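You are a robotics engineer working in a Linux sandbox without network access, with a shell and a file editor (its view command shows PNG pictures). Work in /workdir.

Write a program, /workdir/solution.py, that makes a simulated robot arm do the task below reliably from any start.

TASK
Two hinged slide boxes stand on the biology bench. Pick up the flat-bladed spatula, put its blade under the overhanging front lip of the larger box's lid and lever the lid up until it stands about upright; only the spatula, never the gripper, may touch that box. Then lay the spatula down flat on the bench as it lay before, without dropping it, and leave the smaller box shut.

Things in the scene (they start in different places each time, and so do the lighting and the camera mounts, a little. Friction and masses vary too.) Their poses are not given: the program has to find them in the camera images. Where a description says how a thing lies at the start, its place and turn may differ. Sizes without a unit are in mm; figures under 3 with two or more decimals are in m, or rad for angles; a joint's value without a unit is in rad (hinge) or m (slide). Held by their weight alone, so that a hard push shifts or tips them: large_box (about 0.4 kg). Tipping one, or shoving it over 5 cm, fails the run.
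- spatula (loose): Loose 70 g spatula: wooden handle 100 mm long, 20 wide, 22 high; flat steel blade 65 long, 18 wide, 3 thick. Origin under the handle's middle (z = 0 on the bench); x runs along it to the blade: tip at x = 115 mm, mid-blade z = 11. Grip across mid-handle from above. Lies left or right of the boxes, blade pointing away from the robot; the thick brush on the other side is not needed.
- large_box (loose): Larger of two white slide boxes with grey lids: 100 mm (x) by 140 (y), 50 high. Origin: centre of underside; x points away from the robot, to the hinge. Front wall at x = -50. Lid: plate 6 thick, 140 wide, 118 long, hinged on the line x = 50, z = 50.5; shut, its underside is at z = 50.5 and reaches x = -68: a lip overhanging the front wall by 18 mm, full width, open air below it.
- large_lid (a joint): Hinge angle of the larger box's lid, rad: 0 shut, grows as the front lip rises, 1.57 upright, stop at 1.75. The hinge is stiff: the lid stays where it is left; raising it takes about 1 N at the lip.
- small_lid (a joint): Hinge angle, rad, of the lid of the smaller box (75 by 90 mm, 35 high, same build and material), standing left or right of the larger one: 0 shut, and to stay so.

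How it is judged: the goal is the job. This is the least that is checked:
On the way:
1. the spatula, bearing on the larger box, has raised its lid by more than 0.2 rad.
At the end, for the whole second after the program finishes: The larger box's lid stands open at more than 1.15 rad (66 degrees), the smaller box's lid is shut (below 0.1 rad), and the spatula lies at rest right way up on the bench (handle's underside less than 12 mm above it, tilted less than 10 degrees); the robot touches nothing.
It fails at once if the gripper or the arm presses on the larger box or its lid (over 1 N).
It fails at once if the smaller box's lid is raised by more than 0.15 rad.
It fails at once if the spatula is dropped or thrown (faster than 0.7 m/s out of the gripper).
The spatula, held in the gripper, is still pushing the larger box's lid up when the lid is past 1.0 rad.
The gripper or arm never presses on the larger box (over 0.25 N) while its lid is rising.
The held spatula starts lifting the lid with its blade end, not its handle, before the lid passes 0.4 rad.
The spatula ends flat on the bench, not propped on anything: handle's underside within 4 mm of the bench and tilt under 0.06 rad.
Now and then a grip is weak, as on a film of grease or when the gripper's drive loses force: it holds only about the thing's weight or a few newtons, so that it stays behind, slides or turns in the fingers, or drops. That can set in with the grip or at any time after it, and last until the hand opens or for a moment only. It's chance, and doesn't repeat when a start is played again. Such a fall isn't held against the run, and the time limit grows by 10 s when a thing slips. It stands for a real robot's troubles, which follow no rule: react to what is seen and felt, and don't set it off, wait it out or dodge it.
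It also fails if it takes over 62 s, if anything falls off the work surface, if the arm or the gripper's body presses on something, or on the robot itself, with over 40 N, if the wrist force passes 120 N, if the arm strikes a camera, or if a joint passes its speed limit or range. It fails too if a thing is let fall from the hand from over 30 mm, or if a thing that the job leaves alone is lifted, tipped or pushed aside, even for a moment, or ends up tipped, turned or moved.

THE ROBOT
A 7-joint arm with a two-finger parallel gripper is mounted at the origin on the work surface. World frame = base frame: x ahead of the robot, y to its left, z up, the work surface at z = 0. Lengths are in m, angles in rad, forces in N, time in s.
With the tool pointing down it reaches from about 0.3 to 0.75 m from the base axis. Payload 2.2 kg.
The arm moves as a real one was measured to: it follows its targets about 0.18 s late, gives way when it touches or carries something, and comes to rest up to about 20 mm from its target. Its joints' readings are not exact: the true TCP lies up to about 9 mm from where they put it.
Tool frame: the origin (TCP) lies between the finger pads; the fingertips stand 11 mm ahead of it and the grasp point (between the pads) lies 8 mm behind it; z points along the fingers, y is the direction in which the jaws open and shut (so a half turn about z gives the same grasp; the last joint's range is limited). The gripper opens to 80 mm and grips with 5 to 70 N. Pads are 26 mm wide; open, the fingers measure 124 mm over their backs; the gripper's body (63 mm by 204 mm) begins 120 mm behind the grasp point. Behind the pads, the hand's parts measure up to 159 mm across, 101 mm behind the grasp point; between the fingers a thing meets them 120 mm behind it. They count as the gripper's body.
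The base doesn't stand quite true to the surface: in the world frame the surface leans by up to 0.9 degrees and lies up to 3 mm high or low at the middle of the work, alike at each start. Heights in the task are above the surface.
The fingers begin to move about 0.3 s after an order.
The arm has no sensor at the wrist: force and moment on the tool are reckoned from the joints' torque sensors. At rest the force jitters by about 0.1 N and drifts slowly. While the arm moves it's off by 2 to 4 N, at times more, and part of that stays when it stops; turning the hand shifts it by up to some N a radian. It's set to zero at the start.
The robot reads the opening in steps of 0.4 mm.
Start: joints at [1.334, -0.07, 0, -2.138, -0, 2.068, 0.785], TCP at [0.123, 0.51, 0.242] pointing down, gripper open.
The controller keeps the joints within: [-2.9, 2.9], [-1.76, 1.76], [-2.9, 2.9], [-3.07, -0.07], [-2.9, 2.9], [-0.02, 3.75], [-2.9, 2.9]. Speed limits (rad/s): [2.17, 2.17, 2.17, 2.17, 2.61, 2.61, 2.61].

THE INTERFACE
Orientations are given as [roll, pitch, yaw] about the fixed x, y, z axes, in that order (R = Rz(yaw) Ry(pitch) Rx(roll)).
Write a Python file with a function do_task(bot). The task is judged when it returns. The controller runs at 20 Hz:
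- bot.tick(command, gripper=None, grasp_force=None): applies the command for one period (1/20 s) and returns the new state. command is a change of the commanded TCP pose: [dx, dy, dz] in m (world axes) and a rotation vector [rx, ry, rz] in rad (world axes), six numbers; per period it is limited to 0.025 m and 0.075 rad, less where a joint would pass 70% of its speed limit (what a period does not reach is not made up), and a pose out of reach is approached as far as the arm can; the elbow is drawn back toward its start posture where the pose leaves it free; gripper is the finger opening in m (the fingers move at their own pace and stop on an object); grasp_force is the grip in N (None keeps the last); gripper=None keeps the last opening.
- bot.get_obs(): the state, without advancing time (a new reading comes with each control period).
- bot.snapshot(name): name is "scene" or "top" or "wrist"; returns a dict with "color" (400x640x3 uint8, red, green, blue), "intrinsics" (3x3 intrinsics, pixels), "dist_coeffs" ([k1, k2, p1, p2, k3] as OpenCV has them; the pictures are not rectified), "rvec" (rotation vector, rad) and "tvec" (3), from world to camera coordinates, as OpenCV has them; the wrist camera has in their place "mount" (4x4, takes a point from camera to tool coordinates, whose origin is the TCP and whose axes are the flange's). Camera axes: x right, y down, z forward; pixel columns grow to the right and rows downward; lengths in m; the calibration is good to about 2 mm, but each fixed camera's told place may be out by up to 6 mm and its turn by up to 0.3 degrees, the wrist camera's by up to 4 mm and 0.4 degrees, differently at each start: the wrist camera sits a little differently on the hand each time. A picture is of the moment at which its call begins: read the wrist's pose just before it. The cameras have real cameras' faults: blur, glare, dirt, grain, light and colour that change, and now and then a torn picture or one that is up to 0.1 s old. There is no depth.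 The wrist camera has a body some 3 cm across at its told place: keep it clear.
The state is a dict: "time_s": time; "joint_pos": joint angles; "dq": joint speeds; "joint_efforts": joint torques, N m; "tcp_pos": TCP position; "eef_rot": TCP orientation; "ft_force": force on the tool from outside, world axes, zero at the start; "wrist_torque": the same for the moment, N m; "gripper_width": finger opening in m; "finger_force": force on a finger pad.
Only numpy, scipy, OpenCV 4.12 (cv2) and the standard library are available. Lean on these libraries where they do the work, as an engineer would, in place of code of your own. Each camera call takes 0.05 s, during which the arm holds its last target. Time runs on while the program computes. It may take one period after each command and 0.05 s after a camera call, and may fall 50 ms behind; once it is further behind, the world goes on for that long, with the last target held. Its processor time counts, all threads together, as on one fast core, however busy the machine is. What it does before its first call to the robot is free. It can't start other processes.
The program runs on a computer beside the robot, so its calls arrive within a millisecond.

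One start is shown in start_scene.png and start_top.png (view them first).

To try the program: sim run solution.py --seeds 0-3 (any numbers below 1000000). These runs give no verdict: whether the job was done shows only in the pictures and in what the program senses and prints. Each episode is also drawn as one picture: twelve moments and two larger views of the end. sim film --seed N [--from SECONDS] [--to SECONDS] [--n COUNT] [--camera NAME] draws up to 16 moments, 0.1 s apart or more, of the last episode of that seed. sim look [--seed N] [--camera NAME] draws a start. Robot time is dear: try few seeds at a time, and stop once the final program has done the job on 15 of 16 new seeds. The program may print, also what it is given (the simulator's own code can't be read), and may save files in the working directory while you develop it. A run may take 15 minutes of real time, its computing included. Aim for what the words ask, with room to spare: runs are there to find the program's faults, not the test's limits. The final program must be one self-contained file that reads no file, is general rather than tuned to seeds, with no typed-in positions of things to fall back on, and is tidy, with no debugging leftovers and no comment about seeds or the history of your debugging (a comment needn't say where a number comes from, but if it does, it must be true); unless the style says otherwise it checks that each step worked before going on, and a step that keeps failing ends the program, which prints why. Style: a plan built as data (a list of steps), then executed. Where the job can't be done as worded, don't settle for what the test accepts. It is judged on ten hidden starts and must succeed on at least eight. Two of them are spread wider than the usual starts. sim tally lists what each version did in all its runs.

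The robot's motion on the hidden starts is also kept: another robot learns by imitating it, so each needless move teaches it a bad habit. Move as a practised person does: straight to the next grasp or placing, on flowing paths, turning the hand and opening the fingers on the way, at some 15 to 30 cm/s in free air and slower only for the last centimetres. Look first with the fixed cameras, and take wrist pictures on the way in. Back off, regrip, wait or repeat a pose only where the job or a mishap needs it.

View /workdir/start_scene.png

View /workdir/start_top.png

```bash
cd /workdir; ls -la; sim --help; sim run --help; sim look --help; sim film --help; nproc; python3 -c "import cv2,scipy,numpy;print(cv2.__version__,scipy.__version__,numpy.__version__)"
```

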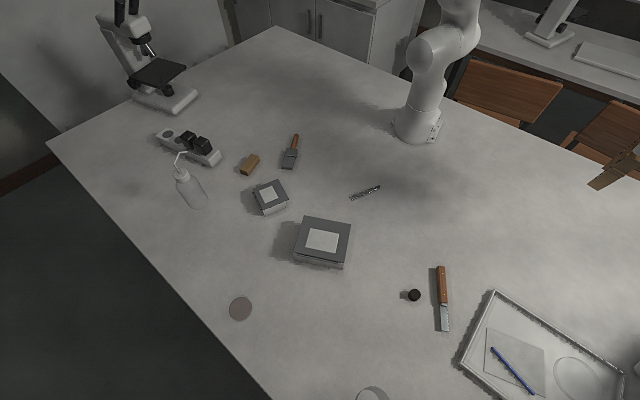

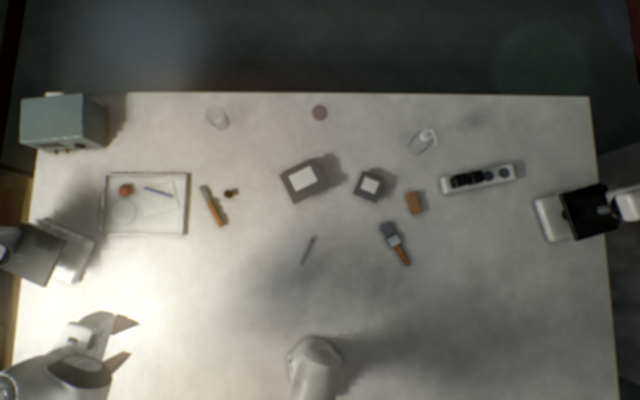

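```text
total 628
drwxr-xr-x  3 agent agent   4096 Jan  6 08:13 .
drwxr-xr-x 23 root  root    4096 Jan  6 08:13 ..
drwxr-xr-x  2 agent agent   4096 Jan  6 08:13 pics
-rw-r--r--  1 agent agent 326014 Jan  1  1970 start_scene.png
-rw-r--r--  1 agent agent 299592 Jan  1  1970 start_top.png
usage: sim [-h] {run,look,film,tally} ...

positional arguments:
  {run,look,film,tally}

options:
  -h, --help            show this help message and exit
usage: sim run [-h] [--seeds SEEDS] [--film] program

positional arguments:
  program

options:
  -h, --help     show this help message and exit
  --seeds SEEDS
  --film
usage: sim look [-h] [--seed SEED] [--camera CAMERA]

options:
  -h, --help       show this help message and exit
  --seed SEED
  --camera CAMERA
usage: sim film [-h] [--seed SEED] [--from START] [--to STOP] [--n N]
                [--camera CAMERA]

options:
  -h, --help       show this help message and exit
  --seed SEED
  --from START
  --to STOP
  --n N
  --camera CAMERA
4
4.12.0 1.16.1 2.3.5
```

```bash
cd /workdir; mkdir -p data; cat > grab.py <<'E'
import pickle, time, numpy as np, os
def do_task(bot):
    d={'obs':bot.get_obs()}
    for n in ['scene','top','wrist']:
        d[n]=bot.snapshot(n)
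    i=len([f for f in os.listdir('data') if f.startswith('g')])
    pickle.dump(d,open('data/g%02d_%d.pkl'%(i,int(time.time()*1000)%100000),'wb'))
    print(i,d['obs'])
    for n in ['scene','top','wrist']:
        print(n,{k:v for k,v in d[n].items() if k!='color'})
E
time sim run grab.py --seeds 0-1; ls -la data pics
```

```text
seed 0: ran (1.45 s)
  peaks (forces smoothed over 0.04 s; joint_speed as a share of its limit): {'wrist_N': 0.05, 'joint_speed': 0.0}
  printed:
    1 {'time_s': 0.0, 'joint_pos': array([ 1.33399385e+00, -6.64035113e-02,  1.15219853e-05, -2.13812706e+00,
           -1.09622430e-07,  2.06794140e+00,  7.85011343e-01]), 'dq': array([-2.52781472e-03, -1.03857350e-03, -2.37366770e-03,  3.69423106e-05,
            1.15082708e-03,  3.91808292e-03,  3.16100108e-04]), 'joint_efforts': array([-1.95291436e-01, -2.82422580e+01, -2.57457607e-01,  2.30608510e+01,
            5.57892151e-01,  2.51429709e+00,  1.82615809e-02]), 'tcp_pos': array([0.12307489, 0.51001049, 0.24009922]), 'eef_rot': array([3.14159175, 0.00378215, 1.33399405]), 'ft_force': array([0., 0., 0.]), 'wrist_torque': array([-0.00427346, -0.00276423, -0.00642796]), 'finger_force': 0.0, 'gripper_width': 0.08041}
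    scene {'intrinsics': array([[273.2962963,   0.       , 319.5      ],
           [  0.       , 273.2962963, 199.5      ],
           [  0.       ,   0.       ,   1.       ]]), 'dist_coeffs': array([-0.0058,  0.0002,  0.    ,  0.    ,  0.    ]), 'rvec': array([ 1.15820548,  2.55929318, -0.73653179]), 'tvec': array([ 0.36370189, -0.27792518,  1.09536196])}
    top {'intrinsics': array([[332.28571429,   0.        , 324.64285714],
           [  0.        , 332.28571429, 200.92857143],
           [  0.        ,   0.        ,   1.        ]]), 'dist_coeffs': array([-0.0238,  0.    ,  0.    ,  0.    ,  0.    ]), 'rvec': array([ 2.15278402, -2.16736729,  0.14658526]), 'tvec': array([-0.04550783,  0.53296288,  1.1357637 ])}
    wrist {'intrinsics': array([[360.33333333,   0.        , 320.33333333],
           [  0.        , 360.16666667, 199.83333333],
           [  0.        ,   0.        ,   1.        ]]), 'dist_coeffs': array([-0.028 ,  0.0185,  0.    ,  0.    ,  0.    ]), 'mount': array([[-1.36603811e-04, -9.71502603e-01, -2.37028845e-01,
             6.95829292e-02],
           [ 9.99999076e-01,  1.87896023e-04, -1.34644018e-03,
             1.38807173e-02],
           [ 1.35260692e-03, -2.37028810e-01,  9.71501680e-01,
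            -1.75692570e-01],
           [ 0.00000000e+00,  0.00000000e+00,  0.00000000e+00,
             1.00000000e+00]])}
seed 1: ran (1.45 s)
  peaks (forces smoothed over 0.04 s; joint_speed as a share of its limit): {'wrist_N': 0.05, 'joint_speed': 0.0}
  printed:
    0 {'time_s': 0.0, 'joint_pos': array([ 1.33400106e+00, -6.63969083e-02,  1.47400153e-06, -2.13813423e+00,
            1.92569567e-06,  2.06796046e+00,  7.84997102e-01]), 'dq': array([-0.00216481, -0.00011666,  0.00236248,  0.00218448,  0.00146244,
            0.00203379,  0.0010273 ]), 'joint_efforts': array([-1.94085564e-01, -2.82332852e+01, -2.53144037e-01,  2.30715321e+01,
            5.65885040e-01,  2.51774329e+00,  1.81210904e-02]), 'tcp_pos': array([0.12307634, 0.51001237, 0.24009409]), 'eef_rot': array([-3.14159105,  0.00377686,  1.33400451]), 'ft_force': array([0., 0., 0.]), 'wrist_torque': array([ 0.00634318, -0.0145129 ,  0.00429379]), 'finger_force': 0.0, 'gripper_width': 0.08041}
    scene {'intrinsics': array([[273.2962963,   0.       , 319.5      ],
           [  0.       , 273.2962963, 199.5      ],
           [  0.       ,   0.       ,   1.       ]]), 'dist_coeffs': array([-0.0058,  0.0002,  0.    ,  0.    ,  0.    ]), 'rvec': array([ 1.23101484,  2.51211684, -0.72894379]), 'tvec': array([ 0.33733191, -0.30240472,  1.068504  ])}
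    top {'intrinsics': array([[332.28571429,   0.        , 324.64285714],
           [  0.        , 332.28571429, 200.92857143],
           [  0.        ,   0.        ,   1.        ]]), 'dist_coeffs': array([-0.0238,  0.    ,  0.    ,  0.    ,  0.    ]), 'rvec': array([ 2.13251416, -2.17569315,  0.15129801]), 'tvec': array([-0.02545687,  0.52725564,  1.15567445])}
    wrist {'intrinsics': array([[360.33333333,   0.        , 320.33333333],
           [  0.        , 360.16666667, 199.83333333],
           [  0.        ,   0.        ,   1.        ]]), 'dist_coeffs': array([-0.028 ,  0.0185,  0.    ,  0.    ,  0.    ]), 'mount': array([[-1.36603811e-04, -9.71502603e-01, -2.37028845e-01,
             6.95823510e-02],
           [ 9.99999076e-01,  1.87896023e-04, -1.34644018e-03,
             1.38863167e-02],
           [ 1.35260692e-03, -2.37028810e-01,  9.71501680e-01,
            -1.75692924e-01],
           [ 0.00000000e+00,  0.00000000e+00,  0.00000000e+00,
             1.00000000e+00]])}
2 run
data:
total 4512
drwxr-xr-x 2 agent agent    4096 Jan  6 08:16 .
drwxr-xr-x 4 agent agent    4096 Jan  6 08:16 ..
-rw-r--r-- 1 agent agent 2305937 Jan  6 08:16 g00_16622.pkl
-rw-r--r-- 1 agent agent 2305937 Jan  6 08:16 g01_16943.pkl

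pics:
total 8
drwxr-xr-x 2 agent agent 4096 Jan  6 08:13 .
drwxr-xr-x 4 agent agent 4096 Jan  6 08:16 ..

real	0m5.181s
user	0m0.048s
sys	0m0.009s
```

```bash
cd /workdir; cat > grab.py <<'E'
import pickle, time, numpy as np, os
def do_task(bot):
    d={'obs':bot.get_obs()}
    for n in ['scene','top','wrist']:
        d[n]=bot.snapshot(n)
    k=int(abs(d['scene']['tvec'][0])*1e6)
    pickle.dump(d,open('data/s%d.pkl'%k,'wb'))
    print(k)
E
rm data/*; sim run grab.py --seeds 0-15 | grep -v peaks | tr '\n' ' '; ls pics
```

```text
seed 0: ran (1.45 s)   printed:     363701 seed 1: ran (1.45 s)   printed:     337331 seed 2: ran (1.45 s)   printed:     382235 seed 3: ran (1.45 s)   printed:     375361 seed 4: ran (1.45 s)   printed:     325303 seed 5: ran (1.45 s)   printed:     395984 seed 6: ran (1.45 s)   printed:     347645 seed 7: ran (1.45 s)   printed:     374932 seed 8: ran (1.45 s)   printed:     357672 seed 9: ran (1.45 s)   printed:     374995 seed 10: ran (1.45 s)   printed:     382786 seed 11: ran (1.45 s)   printed:     361851 seed 12: ran (1.45 s)   printed:     401113 seed 13: ran (1.45 s)   printed:     330907 seed 14: ran (1.45 s)   printed:     377242 seed 15: ran (1.45 s)   printed:     356413 16 run
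```

```bash
cd /workdir; i=0; for k in 363701 337331 382235 375361 325303 395984 347645 374932 357672 374995 382786 361851 401113 330907 377242 356413; do mv data/s$k.pkl data/start$i.pkl; i=$((i+1)); done
cat > mont.py <<'E'
import pickle,cv2,numpy as np
D=[pickle.load(open(f'data/start{i}.pkl','rb')) for i in range(16)]
for n in ['scene','top']:
  for h in range(2):
    ims=[d[n]['color'][...,::-1] for d in D[h*8:h*8+8]]
    ims=[cv2.resize(im[100:360,180:520] if n=='scene' else im[80:300,150:490],None,fx=1.45,fy=1.45,interpolation=cv2.INTER_CUBIC) for im in ims]
    cv2.imwrite(f'pics/m_{n}{h}.png',np.vstack([np.hstack(ims[i*4:i*4+4]) for i in range(2)]))
cv2.imwrite('pics/w.png',np.hstack([d['wrist']['color'][...,::-1] for d in D[:2]]))
for d in D[:4]:
  for n in ['scene','top']:
    R=cv2.Rodrigues(d[n]['rvec'])[0];print(n,-R.T@d[n]['tvec'])
E
python3 mont.py
```

View /workdir/pics/m_scene0.png

View /workdir/pics/m_scene1.png

View /workdir/pics/m_top0.png

View /workdir/pics/m_top1.png

View /workdir/pics/w.png

```text
scene [0.86101873 0.261733   0.77426215]
top [ 0.38491475 -0.03824782  1.19434388]
scene [0.86392355 0.23782461 0.73757561]
top [ 0.36669569 -0.027853    1.2161367 ]
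scene [0.87960514 0.26917811 0.75891094]
top [ 0.37801727 -0.01133455  1.22281758]
scene [0.8794458  0.25236494 0.76121735]
top [ 0.39208784 -0.02734186  1.22149582]
```

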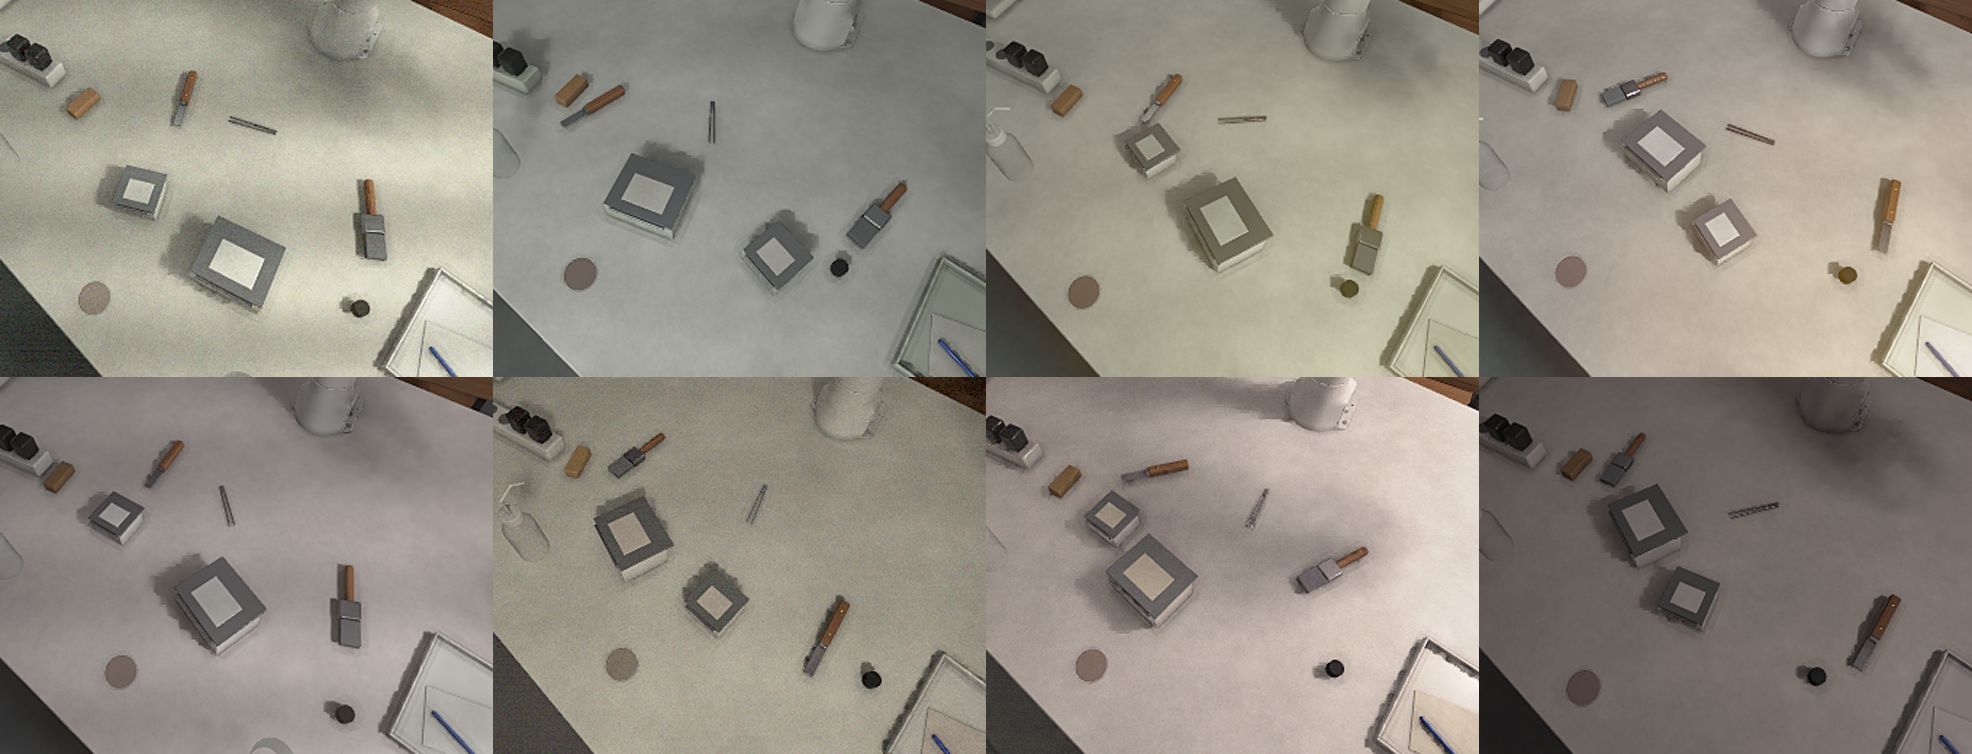

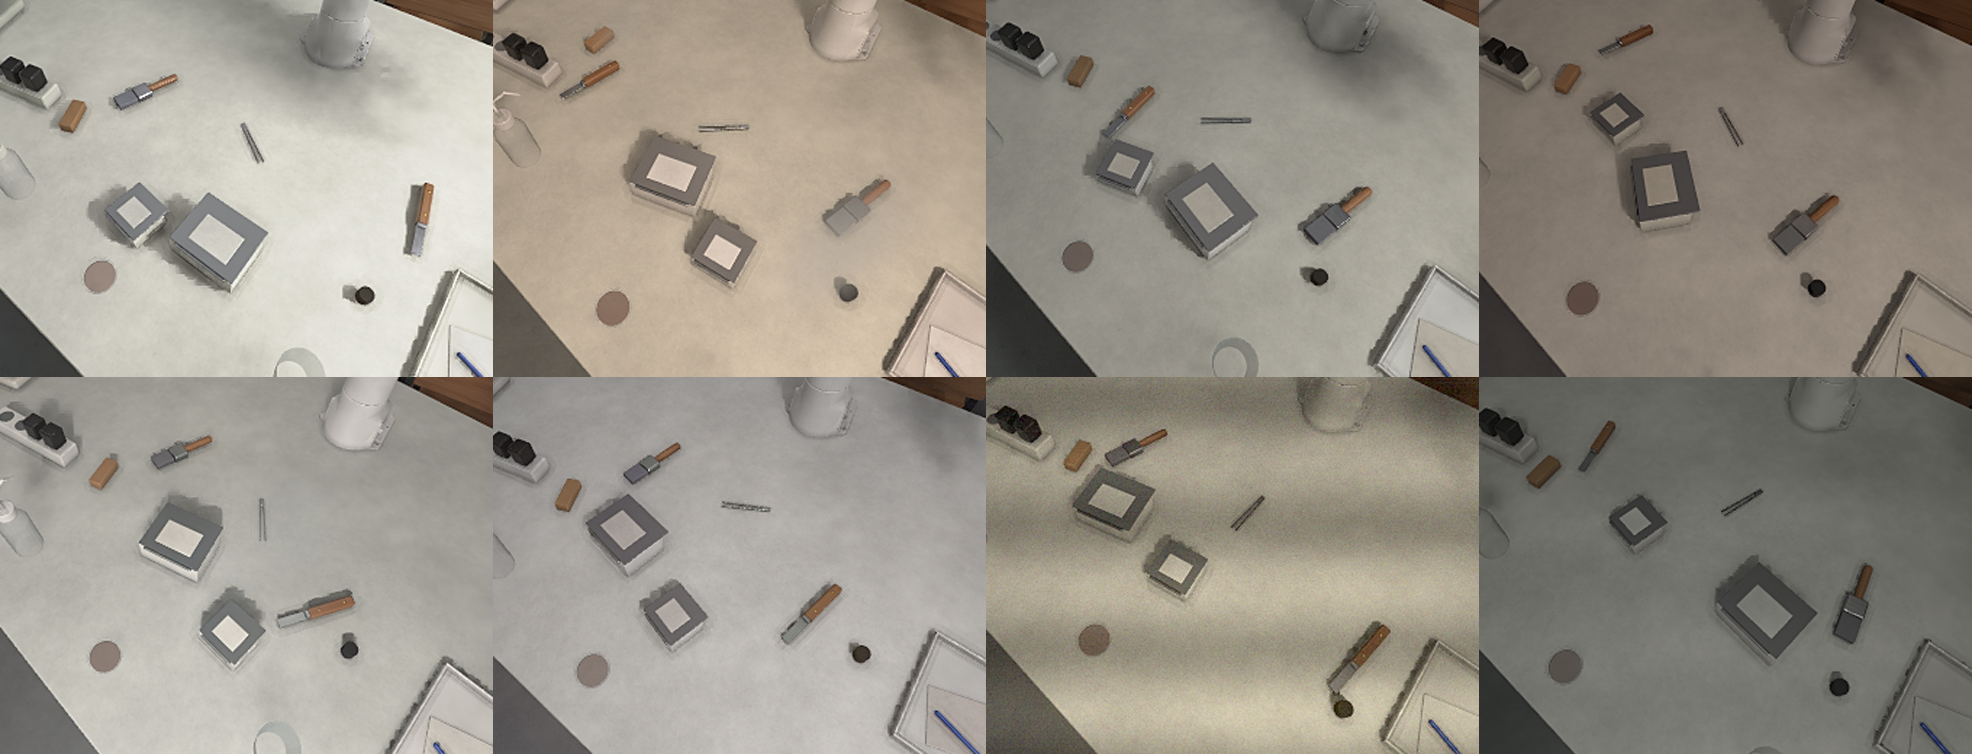

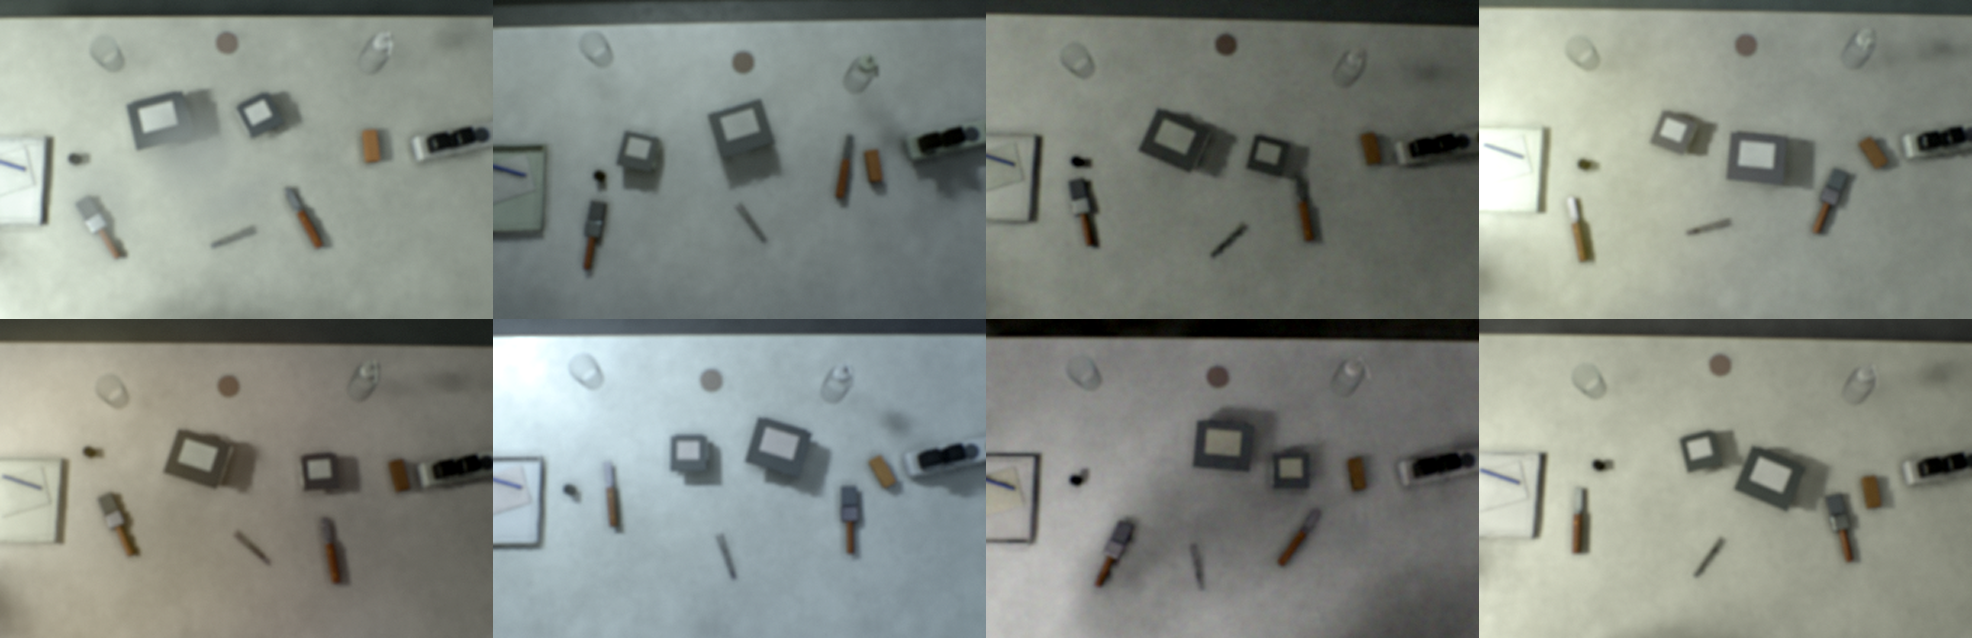

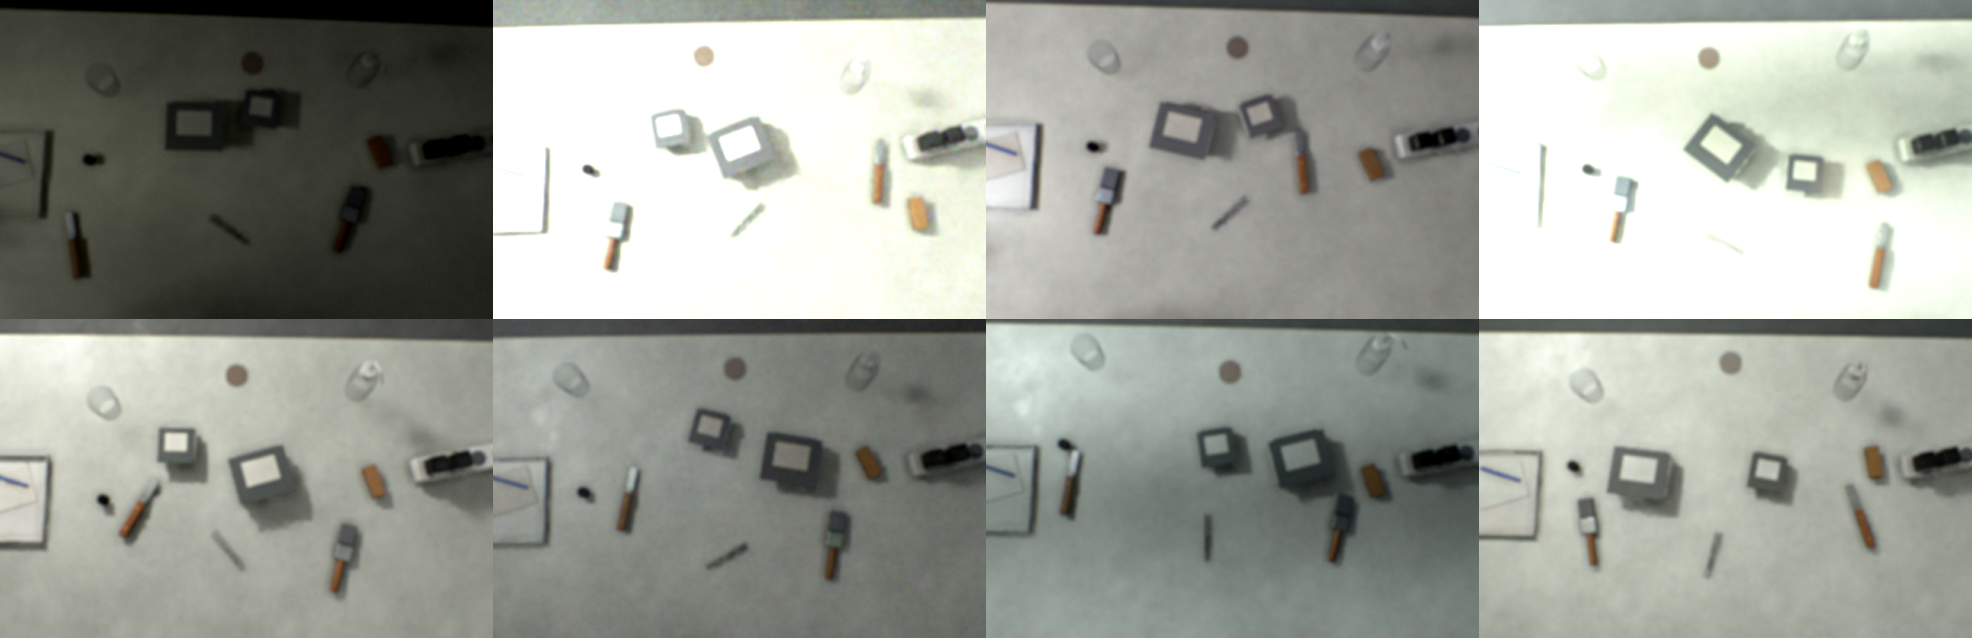

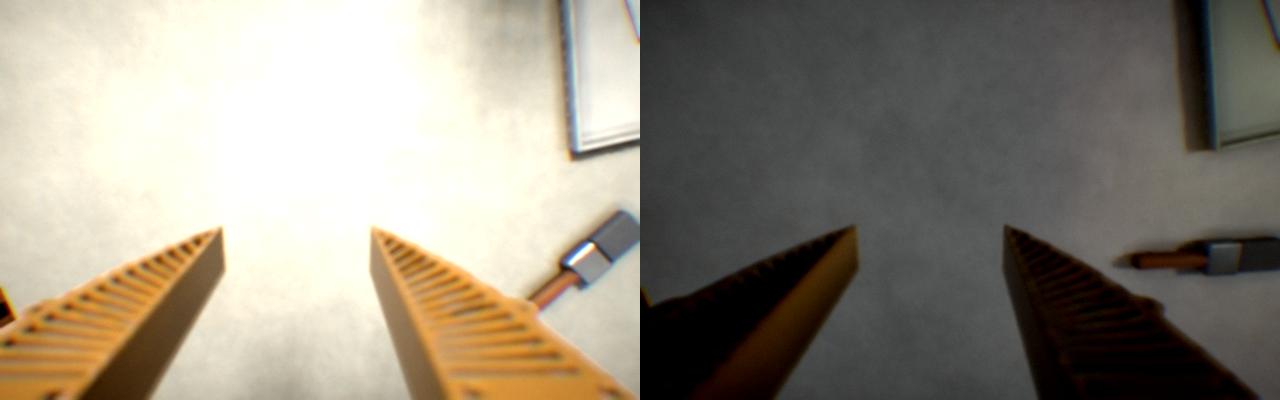

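```bash
cd /workdir; cat > ortho.py <<'E'
import pickle,cv2,numpy as np
D=[pickle.load(open(f'data/start{i}.pkl','rb')) for i in range(16)]
def ortho(s,z,x0,x1,y0,y1,res):
    xs=np.arange(x1,x0,-res);ys=np.arange(y1,y0,-res)
    X,Y=np.meshgrid(xs,ys,indexing='ij')
    P=np.stack([X,Y,np.full_like(X,z)],-1).reshape(-1,3)
    uv=cv2.projectPoints(P,s['rvec'],s['tvec'],s['intrinsics'],s['dist_coeffs'])[0].reshape(*X.shape,2).astype(np.float32)
    return cv2.remap(s['color'],uv[...,0],uv[...,1],cv2.INTER_CUBIC)
if __name__=='__main__':
  rows=[np.hstack([ortho(D[i][n],0.022,0.25,0.72,-0.48,0.48,0.001) for n in ['scene','top']]) for i in [2,10,14]]
  cv2.imwrite('pics/o.png',np.vstack(rows)[...,::-1])
E
python3 ortho.py
```

View /workdir/pics/o.png

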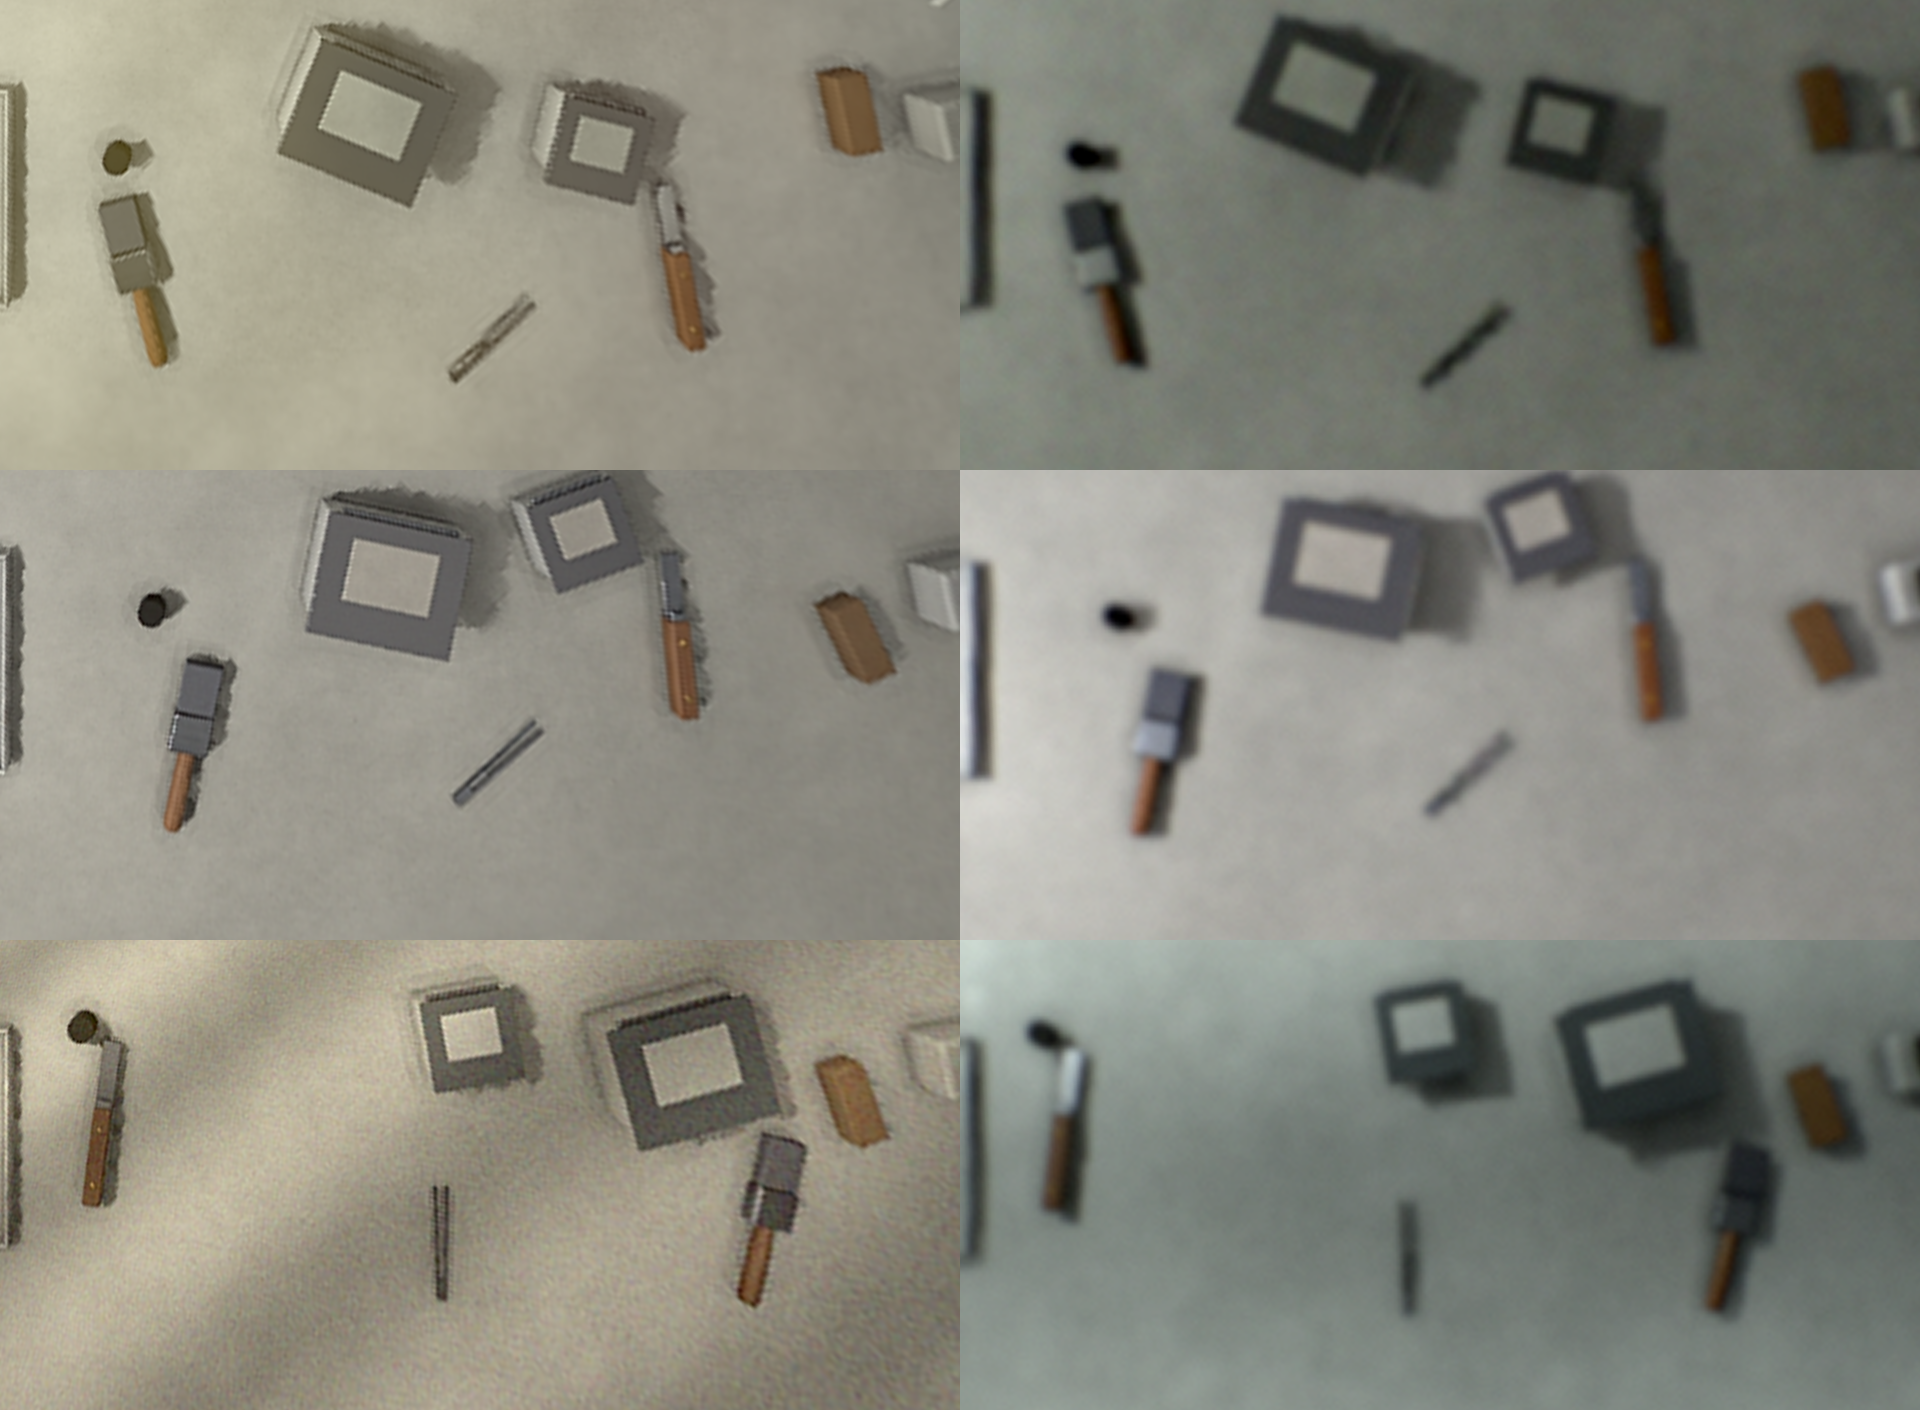

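```bash
cd /workdir; cat > coarse.py <<'E'
import cv2, numpy as np
cv2.setNumThreads(1)
CELL=0.004
XS=np.arange(0.18,0.82,CELL); YS=np.arange(-0.56,0.56,CELL)
def project(s,P):
    R=cv2.Rodrigues(s['rvec'])[0]; c=P@R.T+s['tvec']; n=c[...,:2]/c[...,2:]
    r2=(n**2).sum(-1,keepdims=True); k=s['dist_coeffs']; K=s['intrinsics']
    return n*(1+k[0]*r2+k[1]*r2**2)*[K[0,0],K[1,1]]+K[:2,2]
def plan_view(s,z):
    X,Y=np.meshgrid(XS,YS,indexing='ij')
    uv=project(s,np.stack([X,Y,np.full_like(X,z)],-1)).astype(np.float32)
    return cv2.remap(cv2.GaussianBlur(s['color'].astype(np.float32),(0,0),0.6),uv,None,cv2.INTER_LINEAR,borderMode=cv2.BORDER_REPLICATE)
def kernel(patches,yaw,half):
    g=(np.arange((2*half+1)*4)-(2*half+1)*2+0.5)*CELL/4
    X,Y=np.meshgrid(g,g,indexing='ij'); c,s=np.cos(yaw),np.sin(yaw)
    x,y=c*X+s*Y,-s*X+c*Y
    lab=np.full(X.shape,-1)
    for i,(x0,x1,w,_) in enumerate(patches): lab[(x>x0)&(x<x1)&(abs(y)<w)]=i
    k=sum((lab==i)*p[3]/(lab==i).sum() for i,p in enumerate(patches))
    return cv2.resize(k.astype(np.float32),None,fx=.25,fy=.25,interpolation=cv2.INTER_AREA)*16
LID=[(-.078,.060,.080,.4),(-.068,.050,.070,-1),(-.030,.030,.042,.6)]
HANDLE=[(-.062,.062,.024,-1),(-.05,.05,.010,.5),(-.036,.036,.010,.5)]
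def best(f,bank):
    out=[]
    for yaw,k in bank:
        r=cv2.filter2D(f,-1,k); _,v,_,(j,i)=cv2.minMaxLoc(r); out.append((v,XS[i],YS[j],yaw))
    return max(out)
LB=[(a,kernel(LID,a,28)) for a in np.radians(np.arange(-50,51,5))]
HB=[(a,kernel(HANDLE,a,17)) for a in np.radians(np.arange(-90,90,6))]
def lum(v): return np.log(v.mean(-1)+8)
def orange(v): return (v[...,0]-v[...,2])/(v[...,0]+v[...,2]+16)
if __name__=='__main__':
  import pickle,time
  for i in range(16):
    d=pickle.load(open(f'data/start{i}.pkl','rb')); t=time.process_time()
    r=[best(lum(plan_view(d[n],.0565)),LB) for n in ['scene','top']]+[best(orange(plan_view(d[n],.018)),HB) for n in ['scene','top']]
    print(i,*[np.round(x,3) for x in r],round(time.process_time()-t,2))
E
python3 coarse.py
```

```text
0 [0.385 0.668 0.18  0.262] [ 0.513  0.664 -0.56   0.   ] [ 0.205  0.392 -0.188  0.524] [ 0.268  0.404 -0.184  0.524] 0.44
1 [ 0.388  0.66  -0.028  0.262] [ 0.735  0.652 -0.52   0.175] [ 0.187  0.528 -0.284 -0.209] [ 0.312  0.516 -0.276 -0.209] 0.3
2 [ 0.338  0.62   0.116 -0.349] [ 0.677  0.664 -0.56   0.   ] [ 0.2    0.416 -0.208  0.209] [ 0.4    0.428 -0.216  0.209] 0.32
3 [ 0.34   0.564 -0.076 -0.087] [ 0.598  0.66  -0.552  0.   ] [0.182 0.34  0.356 0.209] [ 0.161  0.404 -0.244 -0.314] 0.35
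4 [ 0.362  0.628  0.108 -0.262] [ 0.669  0.656 -0.56   0.   ] [ 0.199  0.36  -0.232  0.209] [ 0.303  0.372 -0.224  0.209] 0.32
5 [ 0.438  0.648 -0.132 -0.262] [ 0.548  0.656 -0.536  0.087] [0.202 0.496 0.284 0.105] [ 0.164  0.404 -0.3    0.   ] 0.29
6 [ 0.321  0.668 -0.008 -0.087] [ 0.711  0.664 -0.56   0.   ] [ 0.177  0.412 -0.176 -0.628] [ 0.335  0.408 -0.18  -0.628] 0.29
7 [ 0.424  0.572 -0.112 -0.349] [ 0.692  0.664 -0.56   0.   ] [0.187 0.42  0.364 0.   ] [0.181 0.428 0.352 0.   ] 0.29
8 [0.308 0.656 0.092 0.   ] [0.633 0.652 0.088 0.   ] [0.181 0.324 0.372 0.209] [ 0.238  0.376 -0.276 -0.314] 0.29
9 [ 0.334  0.652 -0.524  0.087] [ 0.343  0.668 -0.532  0.087] [ 0.143  0.508 -0.364  0.   ] [ 0.181  0.512 -0.372 -0.105] 0.29
10 [ 0.298  0.624  0.096 -0.175] [ 0.644  0.66  -0.56   0.   ] [ 0.185  0.52  -0.204  0.105] [ 0.255  0.52  -0.208  0.105] 0.29
11 [ 0.428  0.608  0.    -0.698] [ 0.408  0.604  0.    -0.611] [ 0.174  0.3   -0.38  -0.105] [ 0.173  0.296 -0.38  -0.209] 0.29
12 [ 0.436  0.588 -0.064  0.262] [ 0.511  0.656 -0.528  0.087] [ 0.182  0.472  0.252 -0.524] [ 0.254  0.468  0.252 -0.524] 0.29
13 [ 0.398  0.612 -0.148 -0.175] [ 0.615  0.668 -0.524  0.175] [ 0.202  0.488  0.268 -0.209] [ 0.178  0.376 -0.244 -0.209] 0.29
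14 [ 0.413  0.612 -0.188  0.262] [ 0.718  0.66  -0.524  0.175] [ 0.2    0.5    0.384 -0.105] [ 0.18   0.38  -0.28  -0.209] 0.3
15 [ 0.396  0.576  0.204 -0.087] [ 0.589  0.66  -0.532  0.087] [ 0.197  0.44  -0.352  0.314] [ 0.254  0.444 -0.352  0.314] 0.3
```

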